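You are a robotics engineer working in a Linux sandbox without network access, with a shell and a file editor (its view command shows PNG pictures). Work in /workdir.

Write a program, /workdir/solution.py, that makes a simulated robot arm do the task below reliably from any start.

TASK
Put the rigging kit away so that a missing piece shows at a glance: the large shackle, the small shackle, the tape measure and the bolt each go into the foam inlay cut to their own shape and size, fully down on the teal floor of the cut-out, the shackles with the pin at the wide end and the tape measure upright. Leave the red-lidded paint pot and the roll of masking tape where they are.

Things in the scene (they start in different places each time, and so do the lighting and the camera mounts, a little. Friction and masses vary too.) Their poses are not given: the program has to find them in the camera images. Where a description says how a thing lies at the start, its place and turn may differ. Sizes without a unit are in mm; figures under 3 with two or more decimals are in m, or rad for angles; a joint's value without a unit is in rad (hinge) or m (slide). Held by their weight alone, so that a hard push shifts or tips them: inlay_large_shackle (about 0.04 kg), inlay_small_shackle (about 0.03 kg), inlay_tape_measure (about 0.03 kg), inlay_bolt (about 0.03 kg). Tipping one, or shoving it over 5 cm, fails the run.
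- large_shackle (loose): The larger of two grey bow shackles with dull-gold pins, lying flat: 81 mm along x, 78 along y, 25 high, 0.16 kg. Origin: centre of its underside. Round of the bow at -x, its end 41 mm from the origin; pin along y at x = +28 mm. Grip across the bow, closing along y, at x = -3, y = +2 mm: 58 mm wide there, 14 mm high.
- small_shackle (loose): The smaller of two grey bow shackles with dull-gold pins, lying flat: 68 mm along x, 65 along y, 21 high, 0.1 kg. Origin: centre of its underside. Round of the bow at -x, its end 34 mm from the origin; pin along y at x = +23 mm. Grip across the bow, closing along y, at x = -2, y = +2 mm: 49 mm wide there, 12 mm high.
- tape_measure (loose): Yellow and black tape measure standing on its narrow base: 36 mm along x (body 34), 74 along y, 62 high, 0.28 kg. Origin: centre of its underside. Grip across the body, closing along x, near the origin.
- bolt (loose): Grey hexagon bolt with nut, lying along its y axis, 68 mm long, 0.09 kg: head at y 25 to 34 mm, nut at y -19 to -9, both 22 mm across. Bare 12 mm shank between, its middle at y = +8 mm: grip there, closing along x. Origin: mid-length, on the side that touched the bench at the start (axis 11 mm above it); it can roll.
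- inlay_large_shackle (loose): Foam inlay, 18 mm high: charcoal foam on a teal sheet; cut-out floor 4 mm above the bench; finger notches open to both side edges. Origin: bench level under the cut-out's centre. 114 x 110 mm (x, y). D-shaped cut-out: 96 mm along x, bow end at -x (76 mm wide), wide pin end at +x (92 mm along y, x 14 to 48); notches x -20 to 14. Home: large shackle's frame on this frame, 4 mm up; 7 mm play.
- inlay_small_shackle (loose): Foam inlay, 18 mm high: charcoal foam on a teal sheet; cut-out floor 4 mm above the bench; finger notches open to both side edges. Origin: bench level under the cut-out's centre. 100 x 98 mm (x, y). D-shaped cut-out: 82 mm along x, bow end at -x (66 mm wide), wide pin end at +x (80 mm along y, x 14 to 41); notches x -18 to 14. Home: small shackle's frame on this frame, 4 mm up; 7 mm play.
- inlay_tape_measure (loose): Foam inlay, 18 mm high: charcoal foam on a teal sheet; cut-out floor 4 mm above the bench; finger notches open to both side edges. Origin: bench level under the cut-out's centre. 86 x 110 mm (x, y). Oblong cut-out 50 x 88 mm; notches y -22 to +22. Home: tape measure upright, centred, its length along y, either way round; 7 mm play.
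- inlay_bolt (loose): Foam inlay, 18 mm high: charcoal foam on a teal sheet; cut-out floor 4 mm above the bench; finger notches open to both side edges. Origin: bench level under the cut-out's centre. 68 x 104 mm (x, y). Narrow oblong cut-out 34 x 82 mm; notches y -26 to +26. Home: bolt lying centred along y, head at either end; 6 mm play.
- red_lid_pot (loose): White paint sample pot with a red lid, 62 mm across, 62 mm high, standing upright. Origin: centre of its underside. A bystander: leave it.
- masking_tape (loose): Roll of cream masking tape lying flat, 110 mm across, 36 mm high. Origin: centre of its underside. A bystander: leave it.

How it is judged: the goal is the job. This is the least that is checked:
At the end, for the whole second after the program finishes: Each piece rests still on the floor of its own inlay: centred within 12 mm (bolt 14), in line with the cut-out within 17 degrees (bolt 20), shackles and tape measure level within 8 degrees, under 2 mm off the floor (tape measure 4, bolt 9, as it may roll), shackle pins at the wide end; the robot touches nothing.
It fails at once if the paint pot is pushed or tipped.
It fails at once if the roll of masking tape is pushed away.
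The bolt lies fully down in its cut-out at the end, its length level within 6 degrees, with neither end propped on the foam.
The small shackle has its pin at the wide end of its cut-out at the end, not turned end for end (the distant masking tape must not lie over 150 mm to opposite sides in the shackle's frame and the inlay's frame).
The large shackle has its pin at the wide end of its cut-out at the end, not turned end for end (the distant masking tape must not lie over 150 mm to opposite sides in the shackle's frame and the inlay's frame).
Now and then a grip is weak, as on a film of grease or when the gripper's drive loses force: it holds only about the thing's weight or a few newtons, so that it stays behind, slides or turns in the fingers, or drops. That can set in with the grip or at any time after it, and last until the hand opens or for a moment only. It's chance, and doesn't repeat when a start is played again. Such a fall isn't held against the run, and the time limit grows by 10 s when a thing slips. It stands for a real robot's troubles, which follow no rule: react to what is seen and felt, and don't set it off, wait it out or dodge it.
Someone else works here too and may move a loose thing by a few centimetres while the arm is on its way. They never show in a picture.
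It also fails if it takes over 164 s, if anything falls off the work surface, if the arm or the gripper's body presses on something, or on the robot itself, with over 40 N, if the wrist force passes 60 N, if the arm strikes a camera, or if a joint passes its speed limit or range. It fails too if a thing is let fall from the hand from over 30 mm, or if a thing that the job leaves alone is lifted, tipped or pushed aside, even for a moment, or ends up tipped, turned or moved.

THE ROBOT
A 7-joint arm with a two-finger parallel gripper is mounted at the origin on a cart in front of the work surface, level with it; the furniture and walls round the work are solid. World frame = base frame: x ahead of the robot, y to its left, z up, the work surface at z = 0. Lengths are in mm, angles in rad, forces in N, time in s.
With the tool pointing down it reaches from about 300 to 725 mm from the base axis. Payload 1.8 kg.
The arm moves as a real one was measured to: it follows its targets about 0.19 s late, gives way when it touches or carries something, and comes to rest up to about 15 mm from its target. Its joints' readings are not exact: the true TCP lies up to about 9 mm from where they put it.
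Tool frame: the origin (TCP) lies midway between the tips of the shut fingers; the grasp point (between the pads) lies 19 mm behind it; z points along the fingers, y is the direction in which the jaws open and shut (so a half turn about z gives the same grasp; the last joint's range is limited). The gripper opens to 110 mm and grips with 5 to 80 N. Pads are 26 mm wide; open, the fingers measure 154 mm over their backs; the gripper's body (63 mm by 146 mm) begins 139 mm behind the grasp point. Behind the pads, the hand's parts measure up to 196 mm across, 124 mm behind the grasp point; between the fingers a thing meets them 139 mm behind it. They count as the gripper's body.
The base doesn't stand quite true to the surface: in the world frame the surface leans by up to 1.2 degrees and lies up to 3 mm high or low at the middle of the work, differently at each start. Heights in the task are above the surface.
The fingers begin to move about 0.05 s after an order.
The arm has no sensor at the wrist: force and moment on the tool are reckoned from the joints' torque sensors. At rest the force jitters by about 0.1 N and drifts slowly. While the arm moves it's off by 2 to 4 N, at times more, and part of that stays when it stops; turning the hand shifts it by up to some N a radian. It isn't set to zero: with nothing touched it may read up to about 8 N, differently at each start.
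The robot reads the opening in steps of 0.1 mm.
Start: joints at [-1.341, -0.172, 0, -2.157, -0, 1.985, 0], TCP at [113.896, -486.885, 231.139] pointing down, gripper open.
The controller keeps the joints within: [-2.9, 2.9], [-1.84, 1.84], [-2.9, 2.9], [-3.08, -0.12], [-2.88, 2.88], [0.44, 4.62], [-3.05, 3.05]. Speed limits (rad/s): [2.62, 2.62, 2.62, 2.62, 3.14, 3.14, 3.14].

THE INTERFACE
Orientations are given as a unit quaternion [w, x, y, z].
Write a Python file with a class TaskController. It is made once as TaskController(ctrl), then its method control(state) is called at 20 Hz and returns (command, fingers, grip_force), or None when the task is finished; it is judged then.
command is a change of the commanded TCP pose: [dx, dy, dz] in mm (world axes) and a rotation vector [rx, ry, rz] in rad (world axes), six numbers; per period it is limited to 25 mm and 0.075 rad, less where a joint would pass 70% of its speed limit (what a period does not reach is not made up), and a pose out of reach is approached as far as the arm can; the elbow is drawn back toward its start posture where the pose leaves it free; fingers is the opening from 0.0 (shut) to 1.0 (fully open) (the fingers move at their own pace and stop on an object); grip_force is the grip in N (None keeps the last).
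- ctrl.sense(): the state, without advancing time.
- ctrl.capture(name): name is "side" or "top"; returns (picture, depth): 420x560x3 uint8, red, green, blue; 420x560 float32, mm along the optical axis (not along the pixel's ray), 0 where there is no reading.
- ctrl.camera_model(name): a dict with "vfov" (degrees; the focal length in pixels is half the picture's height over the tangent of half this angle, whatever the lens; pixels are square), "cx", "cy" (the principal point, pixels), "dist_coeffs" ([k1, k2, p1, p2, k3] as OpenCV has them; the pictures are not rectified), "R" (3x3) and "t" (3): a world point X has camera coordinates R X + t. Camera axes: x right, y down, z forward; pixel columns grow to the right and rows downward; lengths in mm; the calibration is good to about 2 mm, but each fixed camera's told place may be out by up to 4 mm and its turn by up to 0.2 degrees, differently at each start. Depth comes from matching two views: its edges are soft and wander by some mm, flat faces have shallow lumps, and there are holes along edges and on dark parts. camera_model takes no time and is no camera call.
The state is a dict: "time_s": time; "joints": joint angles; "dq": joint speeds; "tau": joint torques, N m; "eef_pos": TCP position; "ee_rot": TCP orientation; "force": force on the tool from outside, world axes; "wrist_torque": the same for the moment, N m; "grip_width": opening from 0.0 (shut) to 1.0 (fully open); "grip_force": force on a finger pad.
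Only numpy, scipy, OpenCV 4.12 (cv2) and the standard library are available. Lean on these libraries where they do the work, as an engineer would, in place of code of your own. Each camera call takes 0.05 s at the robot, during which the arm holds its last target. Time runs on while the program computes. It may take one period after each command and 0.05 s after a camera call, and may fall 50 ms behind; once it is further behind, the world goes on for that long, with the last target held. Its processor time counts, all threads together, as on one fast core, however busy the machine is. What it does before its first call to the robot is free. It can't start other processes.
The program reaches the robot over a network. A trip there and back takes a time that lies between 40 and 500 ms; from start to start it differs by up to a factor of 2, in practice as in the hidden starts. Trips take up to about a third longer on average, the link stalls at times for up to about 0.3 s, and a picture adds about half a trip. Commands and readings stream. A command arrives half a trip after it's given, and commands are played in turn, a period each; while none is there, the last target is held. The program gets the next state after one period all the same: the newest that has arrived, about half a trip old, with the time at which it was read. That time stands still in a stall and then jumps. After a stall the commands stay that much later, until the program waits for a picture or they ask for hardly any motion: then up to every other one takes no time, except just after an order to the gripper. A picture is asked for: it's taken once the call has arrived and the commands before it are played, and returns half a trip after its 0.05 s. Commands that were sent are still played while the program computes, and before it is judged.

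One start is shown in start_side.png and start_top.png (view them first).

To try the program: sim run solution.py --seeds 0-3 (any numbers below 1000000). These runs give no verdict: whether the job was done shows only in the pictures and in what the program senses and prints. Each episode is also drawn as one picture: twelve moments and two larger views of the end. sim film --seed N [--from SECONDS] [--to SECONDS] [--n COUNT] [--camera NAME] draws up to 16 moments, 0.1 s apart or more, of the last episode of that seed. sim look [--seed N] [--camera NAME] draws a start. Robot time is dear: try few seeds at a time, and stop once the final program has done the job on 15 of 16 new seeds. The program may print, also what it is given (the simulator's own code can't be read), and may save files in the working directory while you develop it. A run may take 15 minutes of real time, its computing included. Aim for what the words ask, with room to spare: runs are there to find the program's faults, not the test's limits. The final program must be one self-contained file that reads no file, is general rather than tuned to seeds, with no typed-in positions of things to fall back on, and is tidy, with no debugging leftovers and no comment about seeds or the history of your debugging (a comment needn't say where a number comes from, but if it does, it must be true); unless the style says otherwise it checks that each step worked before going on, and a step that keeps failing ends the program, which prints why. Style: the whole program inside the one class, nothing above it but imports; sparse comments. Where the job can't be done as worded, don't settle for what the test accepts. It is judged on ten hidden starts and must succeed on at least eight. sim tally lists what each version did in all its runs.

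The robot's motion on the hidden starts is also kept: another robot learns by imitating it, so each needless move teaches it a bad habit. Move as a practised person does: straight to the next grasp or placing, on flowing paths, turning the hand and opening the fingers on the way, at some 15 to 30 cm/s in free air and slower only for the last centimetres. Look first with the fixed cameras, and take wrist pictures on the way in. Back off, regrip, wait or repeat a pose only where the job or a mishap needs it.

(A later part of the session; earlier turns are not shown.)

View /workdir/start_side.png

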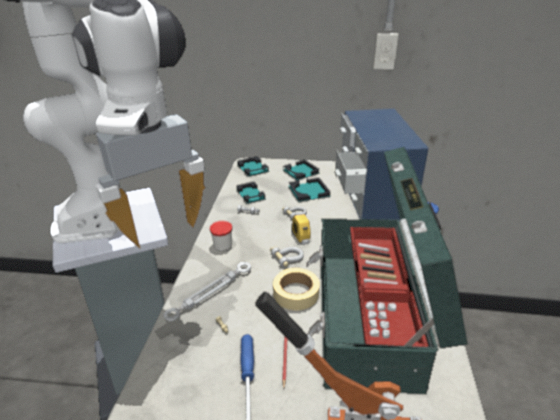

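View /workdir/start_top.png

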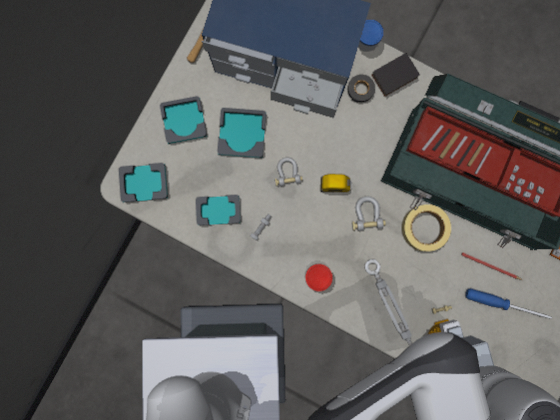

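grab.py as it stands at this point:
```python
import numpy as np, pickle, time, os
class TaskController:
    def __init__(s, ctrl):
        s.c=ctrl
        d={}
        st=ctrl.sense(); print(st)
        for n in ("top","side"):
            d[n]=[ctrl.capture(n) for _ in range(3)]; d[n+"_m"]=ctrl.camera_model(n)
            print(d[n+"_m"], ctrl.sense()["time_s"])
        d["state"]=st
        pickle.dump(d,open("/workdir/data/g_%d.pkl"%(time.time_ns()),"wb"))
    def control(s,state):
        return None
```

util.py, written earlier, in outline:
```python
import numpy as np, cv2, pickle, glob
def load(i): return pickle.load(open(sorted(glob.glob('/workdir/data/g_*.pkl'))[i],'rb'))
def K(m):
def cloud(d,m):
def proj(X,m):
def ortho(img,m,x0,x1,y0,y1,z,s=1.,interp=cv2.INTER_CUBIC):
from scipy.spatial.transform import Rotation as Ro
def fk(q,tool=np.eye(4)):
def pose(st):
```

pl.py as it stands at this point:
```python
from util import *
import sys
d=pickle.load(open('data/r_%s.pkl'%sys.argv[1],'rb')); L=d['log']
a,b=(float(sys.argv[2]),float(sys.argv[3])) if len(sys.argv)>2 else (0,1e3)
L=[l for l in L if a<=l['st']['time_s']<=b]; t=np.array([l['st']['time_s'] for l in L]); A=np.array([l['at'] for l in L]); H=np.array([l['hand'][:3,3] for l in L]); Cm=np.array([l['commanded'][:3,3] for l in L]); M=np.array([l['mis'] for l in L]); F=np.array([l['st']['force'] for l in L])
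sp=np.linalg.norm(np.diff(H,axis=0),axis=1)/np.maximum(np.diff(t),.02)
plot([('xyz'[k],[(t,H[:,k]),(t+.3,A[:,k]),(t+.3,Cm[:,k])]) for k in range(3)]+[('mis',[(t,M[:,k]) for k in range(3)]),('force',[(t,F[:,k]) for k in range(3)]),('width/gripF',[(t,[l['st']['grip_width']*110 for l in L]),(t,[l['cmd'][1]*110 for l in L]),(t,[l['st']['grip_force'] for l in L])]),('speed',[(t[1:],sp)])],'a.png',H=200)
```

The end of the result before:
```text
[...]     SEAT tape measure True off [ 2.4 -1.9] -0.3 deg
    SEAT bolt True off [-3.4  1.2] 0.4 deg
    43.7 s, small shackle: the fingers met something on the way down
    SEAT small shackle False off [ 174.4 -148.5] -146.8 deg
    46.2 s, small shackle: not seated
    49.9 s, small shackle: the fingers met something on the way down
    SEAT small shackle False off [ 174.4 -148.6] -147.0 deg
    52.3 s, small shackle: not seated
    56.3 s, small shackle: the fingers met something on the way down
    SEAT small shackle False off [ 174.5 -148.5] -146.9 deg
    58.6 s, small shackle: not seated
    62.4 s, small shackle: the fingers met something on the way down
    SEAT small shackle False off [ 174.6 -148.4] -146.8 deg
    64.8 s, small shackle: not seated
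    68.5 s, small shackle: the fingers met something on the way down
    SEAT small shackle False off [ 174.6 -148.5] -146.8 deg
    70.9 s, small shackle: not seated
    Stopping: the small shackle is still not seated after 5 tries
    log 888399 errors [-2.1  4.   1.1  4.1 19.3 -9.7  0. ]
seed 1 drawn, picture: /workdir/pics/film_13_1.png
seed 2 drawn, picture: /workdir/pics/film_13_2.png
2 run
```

```bash
cd /workdir; cat data/r_987333.txt; head -90 data/r_888399.txt; python3 pl.py 888399 0 46
```

View /workdir/a.png

View /workdir/pics/film_13_2.png

```text
  0.7 move [ 449.49 -231.29   48.     -3.27    0.  ] open 73 {'clearance': 22}
  4.0   side: hand err [ 1.853e+00  2.283e+00 -4.360e+00  8.000e-03  1.000e-03 -1.000e-03] w 73.0 F [-6.   0.5 -1.4]
  4.2   top: hand err [ 5.500e-02  2.432e+00 -5.050e-01  0.000e+00 -1.000e-03  0.000e+00] w 73.0 F [-6.2 -0.1 -2.8]
  4.2     obs [2.  3.2 5.5]
  4.2     obs [-1.1  3.2]
  4.2     fit small shackle        side+top d [-0.7 -0.9  0. ] [0.   0.   0.04] sc 0.69 lo 0.24 vis 0.48
  4.2 move [ 449.49 -231.29    2.5    -3.27    0.  ] open 73 {'gentle': True}
  5.8   top: hand err [-0.422 -0.376  0.051  0.003  0.002 -0.006] w 73.2 F [-8.5 -0.9  2.5]
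  5.9     obs [-1.3  0.4 -0.4]
  5.9     fit small shackle inlay  top      d [-0.1 -0.2  0. ] [0. 0. 0.] sc 0.83 lo 0.02 vis 0.25
  6.2 move [ 4.5497e+02 -7.9610e+01  4.8410e+01 -4.0000e-02  0.0000e+00] open 0 {'clearance': 42}
 10.5   side: hand err [-8.000e-02  1.683e+00 -1.337e+00  1.000e-03  1.000e-03 -6.000e-03] w 48.2 F [ 2.7  2.  -1.3]
 10.8   top: hand err [ 1.160e-01  1.697e+00 -4.200e-01  1.000e-03 -1.000e-03 -8.000e-03] w 48.2 F [ 2.7  1.6 -2. ]
 10.8     obs [-0.  -0.2  0.3]
 10.8     obs [-2.4 -3.2]
 10.8     fit small shackle inlay  side+top d [0.3 0.5 0. ] [0.   0.   0.01] sc 0.79 lo 0.04 vis 0.90
 10.8 move [ 4.5497e+02 -7.9610e+01  4.4100e+00 -4.0000e-02  0.0000e+00] open 0 {'gentle': True}
 12.2   top: hand err [ 1.392e+00 -1.400e-01  2.125e+00 -2.000e-03 -2.000e-03  1.000e-03] w 48.2 F [1.4 1.9 0.1]
 12.3     obs [ 0.1 -0.5  0.1]
 12.4     fit tape measure         top      d [0.2 0.3 0. ] [ 0.    0.   -0.03] sc 0.80 lo 0.02 vis 1.00
 12.4     fit large shackle        top      d [-0.1  0.   0. ] [0. 0. 0.] sc 0.94 lo 0.05 vis 1.00
 12.5     fit bolt                 top      d [-0. -0.  0.] [ 0.  0. -0.] sc 0.92 lo 0.07 vis 1.00
 12.5 move [ 382.96 -312.74   75.     -0.64    0.  ] open 60 {'clearance': 22}
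 14.9   side: hand err [-3.950e-01  2.252e+00 -3.557e+00  2.000e-03  1.000e-03  0.000e+00] w 60.0 F [ 2.1  0.7 -1.6]
 14.9     obs [ 0.2 -1.2]
 14.9     fit tape measure         side     d [0.7 3.4 0. ] [ 0.    0.   -0.02] sc 0.81 lo 0.01 vis 0.86
 14.9 move [ 382.96 -312.74   12.     -0.64    0.  ] open 60 {'gentle': True}
 16.7   top: hand err [ 1.064e+00 -7.790e-01 -2.034e+00 -1.000e-03 -1.000e-03 -0.000e+00] w 60.0 F [ 0.8 -0.1  0.2]
 16.8     obs [-0.6  0.4 -0.1]
 16.8     fit tape measure inlay   top      d [-0.1 -0.   0. ] [ 0.  0. -0.] sc 0.82 lo 0.00 vis 1.00
 16.8     fit small shackle inlay  top      d [-0.7 -0.5  0. ] [0.   0.   0.02] sc 0.72 lo 0.04 vis 0.80
 16.9     fit small shackle        top      d [-2.9  3.1  0. ] [0.   0.   0.06] sc 0.87 lo 0.11 vis 1.00
 17.0 SEAT small shackle True off [-1.6  2.9] 3.4 deg
 17.1 move [646.3   83.53  49.28  -1.56  -0.  ] open 0 {'clearance': 22}
 19.9   side: hand err [ 2.277 -0.435 -1.89  -0.004  0.003 -0.008] w 37.9 F [-0.4 -3.6 -3.5]
 19.9     obs [-0.7 -9.1]
 19.9     fit tape measure inlay   side     d [0.4 1.2 0. ] [0. 0. 0.] sc 0.80 lo 0.11 vis 0.82
 19.9 move [646.3   83.53  11.28  -1.56  -0.  ] open 0 {'gentle': True}
 21.4   top: hand err [ 9.23e-01  6.41e-01  2.65e+00  0.00e+00 -3.00e-03  2.00e-03] w 37.8 F [-0.6 -3.7 -2.8]
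 21.5     obs [ 0.5  0.7 -0.9]
 21.5     fit large shackle        top      d [ 0.  -0.1  0. ] [ 0.  0. -0.] sc 0.93 lo 0.07 vis 1.00
 21.6     fit bolt                 top      d [ 0.1 -0.   0. ] [ 0.  0. -0.] sc 0.91 lo 0.08 vis 1.00
 21.7 move [ 570.21 -190.56   48.     -0.63    0.  ] open 46 {'clearance': 22}
 24.1   side: hand err [-5.86e-01 -2.81e+00 -9.36e-01 -3.00e-03 -2.00e-03  6.00e-03] w 46.0 F [ 1.4 -0.4 -2.2]
 24.1     obs [-3.8  0.3]
 24.1     fit bolt                 side     d [-1.3 -1.   0. ] [ 0.    0.   -0.01] sc 0.93 lo 0.69 vis 1.00
 24.1 move [ 570.21 -190.56    2.5    -0.63    0.  ] open 46 {'gentle': True}
 25.6   top: hand err [ 2.200e-02 -1.423e+00 -2.590e-01 -1.000e-03 -1.000e-03 -2.000e-03] w 46.0 F [ 2.3  0.8 -1.1]
 25.7     obs [-1.4 -0.1  0. ]
 25.7     fit bolt inlay           top      d [-1.  -1.1  0. ] [0.   0.   0.01] sc 0.71 lo 0.01 vis 0.21
 25.8     fit tape measure inlay   top      d [-0.1 -0.1  0. ] [ 0.  0. -0.] sc 0.62 lo 0.02 vis 0.71
 25.8     fit tape measure         top      d [-0.  -0.1  0. ] [0.   0.   0.02] sc 0.83 lo 0.10 vis 1.00
 25.9 SEAT tape measure True off [0.9 0.6] 1.1 deg
 26.0 move [621.7  -48.67  48.02  -1.59  -0.  ] open 0 {'clearance': 36}
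 28.0   side: hand err [ 1.084e+00  2.239e+00 -5.130e-01  1.000e-03  1.000e-03 -1.000e-02] w 13.6 F [ 0.  -2.5 -1. ]
 28.0     obs [ 1.  -9.5]
 28.0     fit bolt inlay           side     d [0.7 1.  0. ] [ 0.  0. -0.] sc 0.78 lo 0.11 vis 0.94
 28.0 move [621.7  -48.67   4.02  -1.59  -0.  ] open 0 {'gentle': True}
 29.5   top: hand err [ 1.106e+00  2.288e+00  1.891e+00  1.000e-03 -2.000e-03  2.000e-03] w 13.6 F [-0.7 -3.6  0.3]
 29.6     obs [ 2.1  0.5 -0.3]
 29.6     fit large shackle        top      d [ 0. -0.  0.] [0. 0. 0.] sc 0.94 lo 0.06 vis 1.00
 29.7 move [ 567.67 -284.28   48.      2.51    0.  ] open 82 {'clearance': 22}
 35.2   side: hand err [ 1.390e+00  8.950e-01 -1.575e+00  0.000e+00 -2.000e-03 -1.000e-03] w 82.0 F [-6.3  1.6  0.2]
 35.2     obs [-0.6 -1.3]
 35.2     fit large shackle        side     d [-0.1 -1.5  0. ] [0.   0.   0.01] sc 0.79 lo 0.12 vis 0.51
 35.2 move [ 567.67 -284.28    2.5     2.51    0.  ] open 82 {'gentle': True}
 36.8   top: hand err [ 0.209 -0.615  0.039  0.001 -0.001  0.008] w 82.0 F [-5.5  1.7 -1.1]
 36.8     obs [-0.7  0.2  1.2]
 36.9     fit large shackle inlay  top      d [ 0. -0.  0.] [ 0.  0. -0.] sc 0.86 lo 0.00 vis 1.00
 36.9     fit bolt inlay           top      d [-0.  0.  0.] [ 0.  0. -0.] sc 0.63 lo 0.03 vis 0.89
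 37.0     fit bolt                 top      d [-6.7 -0.6  0. ] [ 0.    0.   -0.04] sc 0.90 lo 0.18 vis 1.00
 37.0 SEAT bolt True off [-5.6  1.6] -2.0 deg
 37.1 move [4.889e+02 8.699e+01 4.813e+01 5.000e-02 0.000e+00] open 0 {'clearance': 42}
 41.0   side: hand err [ 1.282e+00 -4.207e+00 -1.787e+00 -6.000e-03 -1.000e-03  1.200e-02] w 57.9 F [ 2.2  3.8 -2.1]
 41.0     obs [ 0.2 -6.5]
 41.0     fit large shackle inlay  side     d [0.3 0.5 0. ] [0. 0. 0.] sc 0.81 lo 0.04 vis 0.87
 41.0 move [4.889e+02 8.699e+01 4.130e+00 5.000e-02 0.000e+00] open 0 {'gentle': True}
 42.5   top: hand err [ 1.815e+00 -1.011e+00  9.060e-01 -0.000e+00 -4.000e-03  1.000e-03] w 57.9 F [ 0.3  3.4 -0.5]
 42.6     obs [ 0.4 -0.5 -1.1]
 42.8 move [4.5063e+02 1.7938e+02 1.0000e+02 5.0000e-02 0.0000e+00] open 76 {'clearance': 15}
 44.3   top: hand err [-4.629e+00 -7.270e-01 -9.300e-02 -4.000e-03  5.000e-03 -5.000e-03] w 76.0 F [ 1.7  3.5 -1.5]
 44.3     fit tape measure inlay   top      d [-0.1 -0.1  0. ] [ 0.  0. -0.] sc 0.61 lo 0.03 vis 0.70
 44.3     fit tape measure         top      d [-0.  0.  0.] [0. 0. 0.] sc 0.83 lo 0.10 vis 1.00
 44.3     fit large shackle inlay  top      d [-1.1  0.2  0. ] [ 0.    0.   -0.02] sc 0.72 lo 0.03 vis 0.77
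 44.3     fit large shackle        top      d [-2.7  1.3  0. ] [ 0.    0.   -0.04] sc 0.83 lo 0.16 vis 1.00
 44.3     fit small shackle inlay  top      d [-0.7 -0.5  0. ] [0.   0.   0.02] sc 0.86 lo 0.01 vis 0.80
 44.3     fit small shackle        top      d [-0. -0.  0.] [ 0.  0. -0.] sc 0.87 lo 0.11 vis 1.00
 44.3     fit bolt inlay           top      d [-0.  0.  0.] [0. 0. 0.] sc 0.78 lo 0.00 vis 0.88
 44.3     fit bolt                 top      d [-0. -0.  0.] [0. 0. 0.] sc 0.90 lo 0.17 vis 1.00
 44.3 SEAT tape measure True off [0.9 0.6] 1.3 deg
 44.3 SEAT large shackle True off [-0.9  0.4] -2.4 deg
 44.3 SEAT small shackle True off [-1.6  2.9] 3.4 deg
 44.3 SEAT bolt True off [-5.6  1.5] -2.1 deg
  0.8 move [ 524.76 -302.4    75.     -1.65    0.  ] open 60 {'clearance': 22}
  4.1   side: hand err [ 2.484e+00 -3.100e-02 -5.756e+00  4.000e-03  3.000e-03 -2.000e-03] w 60.0 F [ 0.6 -1.3 -2.7]
  4.5   top: hand err [ 3.255e+00  3.060e-01 -4.568e+00  4.000e-03  1.000e-03 -1.000e-03] w 60.0 F [ 1.2 -1.1 -2.4]
  4.5     obs [2.8 0.7 2.6]
  4.5     obs [-3.9  0.3]
  4.5     fit tape measure         side+top d [1.1 3.3 0. ] [ 0.    0.   -0.05] sc 0.76 lo 0.06 vis 0.99
  4.5 move [ 524.76 -302.4    12.     -1.65    0.  ] open 60 {'gentle': True}
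  6.4   top: hand err [ 1.575e+00 -5.390e-01 -1.259e+00  1.000e-03 -1.000e-03 -1.000e-03] w 60.0 F [-0.  -1.8 -3.9]
  6.5     obs [-0.4  0.1  1.7]
  6.6     fit tape measure inlay   top      d [ 0. -0.  0.] [0. 0. 0.] sc 0.86 lo 0.01 vis 1.00
  6.8 move [639.34 -70.    50.32  -1.72   0.  ] open 0 {'clearance': 22}
  9.0   side: hand err [ 1.489e+00 -1.093e+00  3.870e-01 -4.000e-03  1.000e-03 -4.000e-03] w 37.4 F [ 0.8 -1.5 -6.7]
  9.4   top: hand err [ 1.61e+00 -4.00e-02  3.79e-01 -4.00e-03  1.00e-03 -3.00e-03] w 37.4 F [ 0.1 -2.3 -6.8]
  9.4     obs [-0.3 -1.6 -1.2]
  9.4     obs [-0.6 -6.1]
  9.4     fit tape measure inlay   side+top d [0.4 0.  0. ] [ 0.  0. -0.] sc 0.66 lo 0.05 vis 0.86
  9.4 move [639.34 -70.    12.32  -1.72   0.  ] open 0 {'gentle': True}
 11.0   top: hand err [ 1.663e+00 -8.600e-02  9.450e+00  0.000e+00 -6.000e-03 -2.000e-03] w 37.4 F [-1.6 -3.5 -2.3]
 11.0     obs [-0.5  0.4  0.8]
 11.0 move [639.34 -70.    50.32  -1.72   0.  ] open 0 {'clearance': 22}
 12.1   side: hand err [-9.570e-01  1.022e+00 -5.265e+00  2.000e-03  4.000e-03  0.000e+00] w 37.4 F [ 0.3 -1.5 -7.1]
 12.1     obs [ 0.4 -5.7]
 12.1     fit tape measure inlay   side     d [-0.1 -0.4  0. ] [ 0.    0.   -0.01] sc 0.64 lo 0.09 vis 0.82
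 12.1 move [639.34 -70.    12.32  -1.72   0.  ] open 0 {'gentle': True}
 13.7   top: hand err [ 2.0570e+00 -6.8800e-01  1.0421e+01 -4.0000e-03 -6.0000e-03 -0.0000e+00] w 37.4 F [-2.4 -1.5  2.6]
 13.7     obs [ 0.1 -0.1  0.2]
 13.7 move [639.34 -70.    50.32  -1.72   0.  ] open 0 {'clearance': 22}
 14.8   side: hand err [-1.005e+00  8.280e-01 -8.841e+00  3.000e-03  5.000e-03  1.000e-03] w 37.4 F [-0.1 -0.8 -7.5]
 14.8     obs [ 0.  -2.9]
 14.8     fit tape measure inlay   side     d [ 0.1 -0.2  0. ] [ 0.    0.   -0.01] sc 0.58 lo 0.08 vis 0.79
 14.8     fit tape measure inlay   side     d [-2.4 -2.8  0. ] [ 0.    0.   -0.01] sc 0.58 lo 0.07 vis 0.78
 14.8 move [639.34 -70.    12.32  -1.72   0.  ] open 0 {'gentle': True}
 16.1   top: hand err [ 1.5910e+00 -4.5100e-01  1.0081e+01 -4.0000e-03 -8.0000e-03  1.0000e-03] w 37.5 F [-3.9 -0.4  5.5]
 16.1     obs [ 0.3 -0.4  1.2]
 16.1 move [639.34 -70.    22.11  -1.72   0.  ] open 0 {'gentle': True}
 16.9 move [ 439.65 -185.27   48.     -1.04    0.  ] open 46 {'clearance': 22}
 19.3   side: hand err [-4.253e+00  1.010e-01 -4.043e+00  1.000e-03  2.000e-03  1.000e-03] w 46.0 F [-0.4  1.  -4.2]
 19.3     obs [-1.6  3.2]
 19.3     fit bolt                 side     d [ 0.3 -2.5  0. ] [ 0.    0.   -0.05] sc 0.70 lo 0.44 vis 0.90
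 19.3 move [ 439.65 -185.27    2.5    -1.04    0.  ] open 46 {'gentle': True}
 20.9   top: hand err [ 3.250e+00  2.642e+00  3.881e+00  4.000e-03 -5.000e-03 -2.000e-03] w 46.3 F [0.9 2.4 0.4]
 20.9     obs [ 0.3 -2.5  0.7]
 21.0     fit bolt inlay           top      d [0. 0. 0.] [0. 0. 0.] sc 0.82 lo 0.01 vis 1.00
 21.1     fit tape measure inlay   top      d [-0.1  0.2  0. ] [0. 0. 0.] sc 0.60 lo 0.02 vis 0.71
 21.1     fit tape measure         top      d [-0.9 -1.3  0. ] [ 0.  0. -0.] sc 0.82 lo 0.09 vis 1.00
 21.1 SEAT tape measure True off [ 2.4 -1.9] -0.3 deg
 21.2 move [519.38 121.16  51.19  -1.52  -0.  ] open 0 {'clearance': 36}
 24.0   side: hand err [-2.380e+00 -1.685e+00 -3.356e+00  0.000e+00  2.000e-03 -2.000e-03] w 10.9 F [ 0.1 -0.7 -3.7]
 24.0     obs [ 1.3 -2.3]
 24.0     fit bolt inlay           side     d [-0.5 -1.4  0. ] [ 0.    0.   -0.01] sc 0.77 lo 0.09 vis 0.94
 24.0 move [519.38 121.16   7.19  -1.52  -0.  ] open 0 {'gentle': True}
 25.6   top: hand err [ 4.567e+00  4.360e-01  4.126e+00  2.000e-03 -9.000e-03 -3.000e-03] w 11.1 F [-1.  -1.9 -1.6]
 25.7     obs [-0.  -0.3 -0.9]
 25.8     fit large shackle        top      d [ 4.1 -5.5  0. ] [ 0.    0.   -0.09] sc -0.15 lo 0.49 vis 1.00
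 25.8     fit large shackle        top      d [ 0.6 -0.2  0. ] [ 0.  0. -0.] sc 0.90 lo 0.04 vis 1.00
 25.8     fit small shackle        top      d [-0.   0.1  0. ] [0. 0. 0.] sc 0.94 lo 0.06 vis 1.00
 25.9 move [ 420.24 -346.8    48.     -3.42    0.  ] open 82 {'clearance': 22}
 28.9   side: hand err [ 1.910e+00  1.031e+00 -3.297e+00  1.000e-03  5.000e-03  4.000e-03] w 82.0 F [-2.1 -1.5 -2.8]
 28.9     obs [-0.  2.]
 28.9     fit large shackle        side     d [1.4 2.3 0. ] [ 0.    0.   -0.01] sc 0.82 lo 0.16 vis 0.79
 28.9 move [ 420.24 -346.8     2.5    -3.42    0.  ] open 82 {'gentle': True}
 30.5   top: hand err [-2.259e+00  2.636e+00  3.085e+00  5.000e-03  4.000e-03  2.000e-03] w 82.1 F [-4.2 -0.3 -3. ]
 30.6     obs [-0.4  3.5  0.6]
 30.6     fit large shackle inlay  top      d [0.1 0.  0. ] [0. 0. 0.] sc 0.88 lo 0.01 vis 1.00
 30.6     fit bolt inlay           top      d [-0.4  0.   0. ] [0. 0. 0.] sc 0.58 lo 0.06 vis 0.88
 30.6     fit bolt inlay           top      d [-0.1  0.6  0. ] [0. 0. 0.] sc 0.58 lo 0.06 vis 0.88
 30.6     fit bolt                 top      d [-8.4  0.6  0. ] [0.   0.   0.01] sc 0.89 lo 0.11 vis 1.00
 30.6 SEAT bolt True off [-3.4  1.2] 0.4 deg
 30.9 move [ 6.6316e+02  9.2270e+01  5.1260e+01 -1.6000e-01 -1.0000e-02] open 0 {'clearance': 42}
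 35.9   side: hand err [ 1.825  0.958 -0.59   0.002 -0.004 -0.002] w 54.4 F [ 0.5  0.5 -5.8]
 35.9     obs [-0.9  1.4]
 35.9     fit large shackle inlay  side     d [-0.7 -3.7  0. ] [ 0.    0.   -0.03] sc 0.78 lo 0.11 vis 0.77
 35.9 move [ 6.6316e+02  9.2270e+01  7.2600e+00 -1.6000e-01 -1.0000e-02] open 0 {'gentle': True}
 37.5   top: hand err [ 7.150e-01  1.120e-01  4.654e+00  0.000e+00 -3.000e-03 -0.000e+00] w 54.6 F [-1.   1.6 -2. ]
 37.5     obs [0.6 0.  0.8]
 37.6     fit small shackle        top      d [-0. -0.  0.] [ 0.  0. -0.] sc 0.94 lo 0.05 vis 1.00
 37.6 move [ 620.89 -219.     48.     -2.75    0.  ] open 61 {'clearance': 22}
 42.1   side: hand err [-3.218e+00  2.490e+00  4.326e+00  2.000e-03  4.000e-03 -1.000e-03] w 61.3 F [-7.1  0.7  1. ]
 42.1     obs [ 0.5 -0.3]
 42.1     fit small shackle        side     d [-0.2 -1.6  0. ] [ 0.    0.   -0.01] sc 0.71 lo 0.31 vis 1.00
 42.1 move [ 620.89 -219.      2.5    -2.75    0.  ] open 61 {'gentle': True}
 43.7   top: hand err [-3.0960e+00 -1.9100e-01  1.9838e+01 -3.0000e-03  2.0000e-03 -1.2000e-02] w 61.7 F [-12.8   2.    9.1]
 43.7 move [620.89 -59.   100.    -2.75   0.  ] open 61 {'clearance': 25}
 46.2   top: hand err [ 6.540e-01  1.080e+00 -6.569e+00 -3.000e-03 -3.000e-03  1.000e-02] w 61.0 F [-1.7 -2.1 -4.5]
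 46.2     fit tape measure inlay   top      d [0.4 0.5 0. ] [ 0.  0. -0.] sc 0.39 lo 0.10 vis 0.22
 46.2     fit large shackle inlay  top      d [0. 0. 0.] [0. 0. 0.] sc 0.00 lo 0.00 vis 0.00
 46.2     fit small shackle inlay  top      d [0.1 0.  0. ] [0. 0. 0.] sc 0.91 lo 0.01 vis 0.94
 46.2     fit bolt inlay           top      d [-1.1 -0.1  0. ] [0.   0.   0.01] sc 0.83 lo 0.01 vis 0.43
 46.2     fit paint pot            top      d [-0.1  0.2  0. ] [ 0.    0.   -0.04] sc 0.77 lo 0.01 vis 1.00
 46.2     fit tape measure         top      d [-1.1 -2.9  0. ] [0. 0. 0.] sc 0.64 lo 0.11 vis 0.22
```

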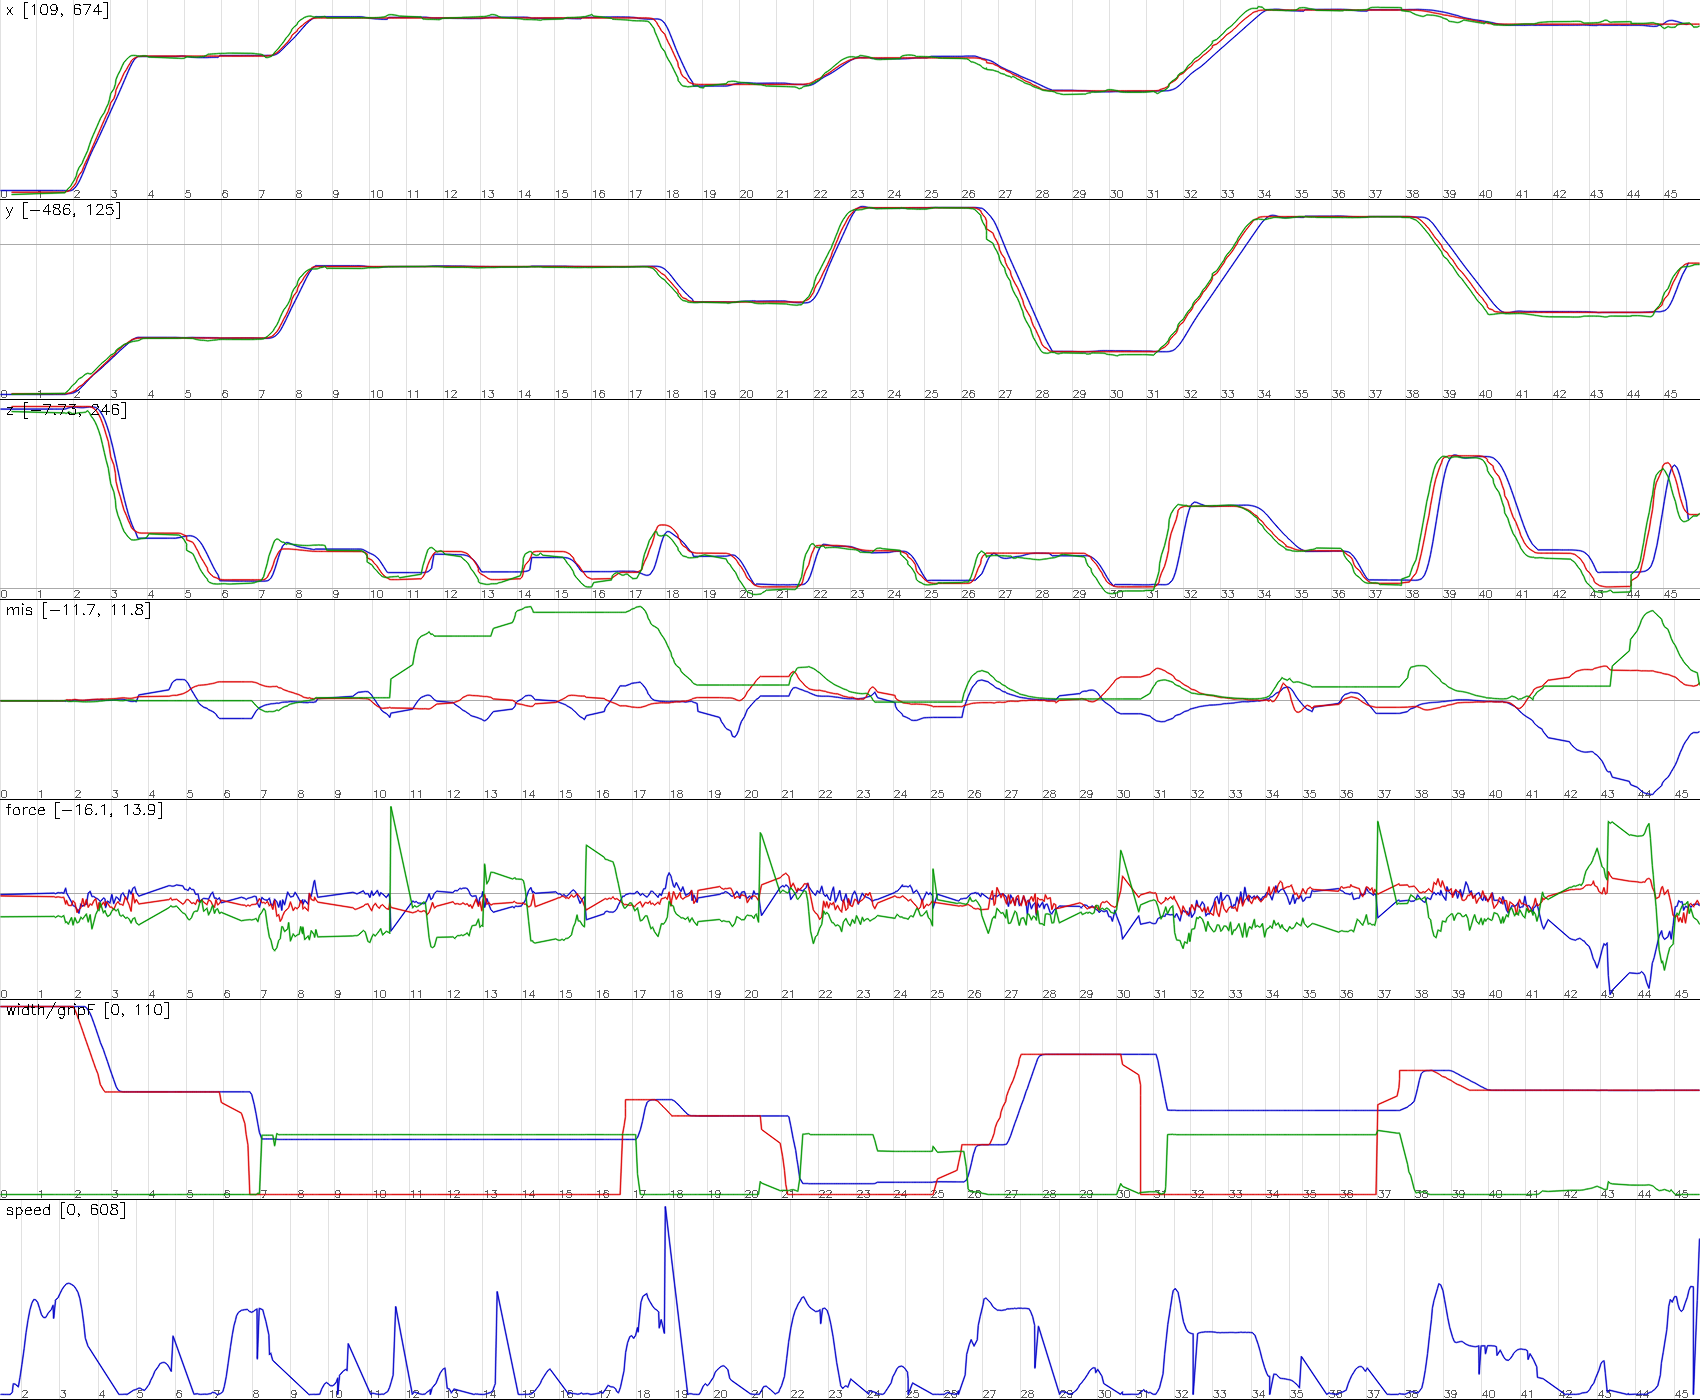

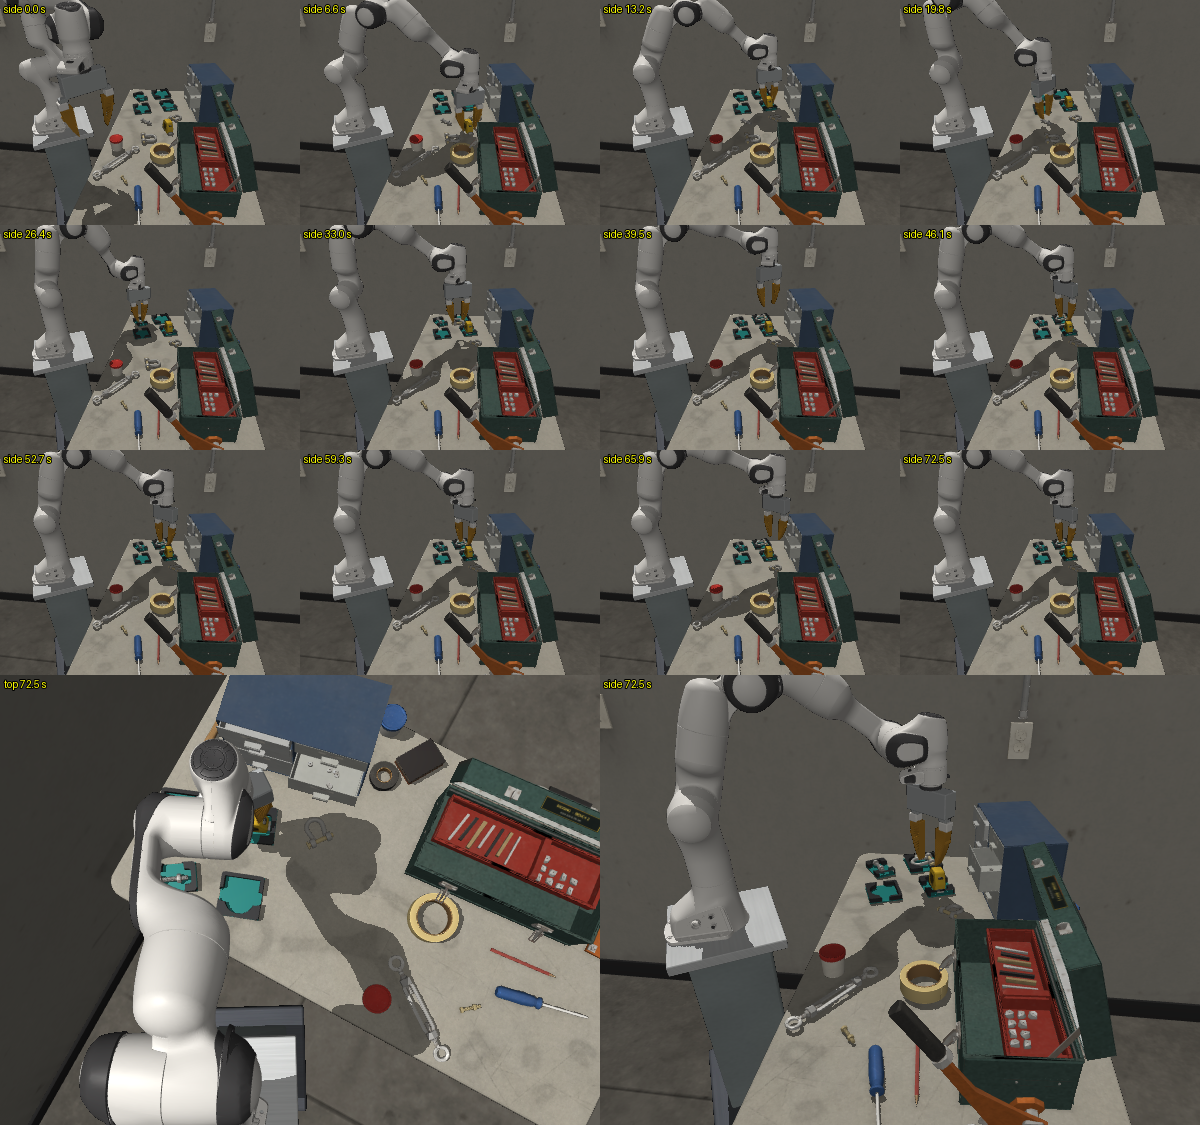

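```bash
cd /workdir; sed -i 's/range(3)\]/range(1)]/; s/print(st)//; s/^ *print(d\[n.*$//; s/g_%d/h_%d/; s/; *$//' grab.py; sim run grab.py --seeds 8-39 | tail -2; cat > nul.py <<'E'
from util import *
from scipy.optimize import least_squares
tool=np.eye(4); tool[2,3]=348.3
q0=np.array([-1.341, -0.172, 0, -2.157, -0, 1.985, 0])
def qcmd(Ts,w,lam=0):
    q=q0.copy(); out=[]; T,J=fk(q,tool)
    for Td in Ts:
        for it in range(2):
            T,J=fk(q,tool); J[:3]/=1000; E=Td[:3,:3]@T[:3,:3].T; e=np.r_[(Td[:3,3]-T[:3,3])/1000,(E[2,1]-E[1,2])/2,(E[0,2]-E[2,0])/2,(E[1,0]-E[0,1])/2]
            Ji=J.T@np.linalg.inv(J@J.T); q=q+Ji@e
            if it==0: q=q+(np.eye(7)-Ji@J)@(w*(q0-q))
        out.append(q)
    return np.array(out)
if __name__=='__main__':
  rows=[]
  for k in ('987333','888399'):
    L=pickle.load(open('data/r_%s.pkl'%k,'rb'))['log'][:750]; Q=np.array([l['st']['joints'] for l in L]); Ts=[l['commanded'] for l in L]; MJ=np.array([l['mj'] for l in L]); CJ=np.array([l['cj'] for l in L]); n=np.arange(len(L))
    f=lambda w:((qcmd(Ts,w)-CJ+MJ)[:-7,2]-Q[7:,2])*100
    r=least_squares(f,[0,0,.04,0,0,0,0],loss='soft_l1',max_nfev=8); print(r.x.round(4).tolist(),r.fun.std())
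    rows.append((k,[(n/20,Q[:,2]),(n/20+.35,MJ[:,2]),(n/20+.35,(qcmd(Ts,r.x)-CJ+MJ)[:,2])])); rows.append(('j7',[(n/20,Q[:,6]),(n/20+.35,MJ[:,6])]))
  plot(rows,'a.png',H=250)
E
OMP_NUM_THREADS=1 python3 nul.py
```

View /workdir/a.png

```text
  peaks (forces smoothed over 0.04 s; joint_speed as a share of its limit): {'wrist_N': 0.06, 'joint_speed': 0.0}
32 run
[0.0, 0.0636, 0.0378, 0.0018, -0.0362, 0.013, 0.0025] 1.0636389985639674
[0.0003, 0.0457, 0.0413, 0.6022, -0.0857, -0.1873, 0.0009] 1.4006681758752508
```

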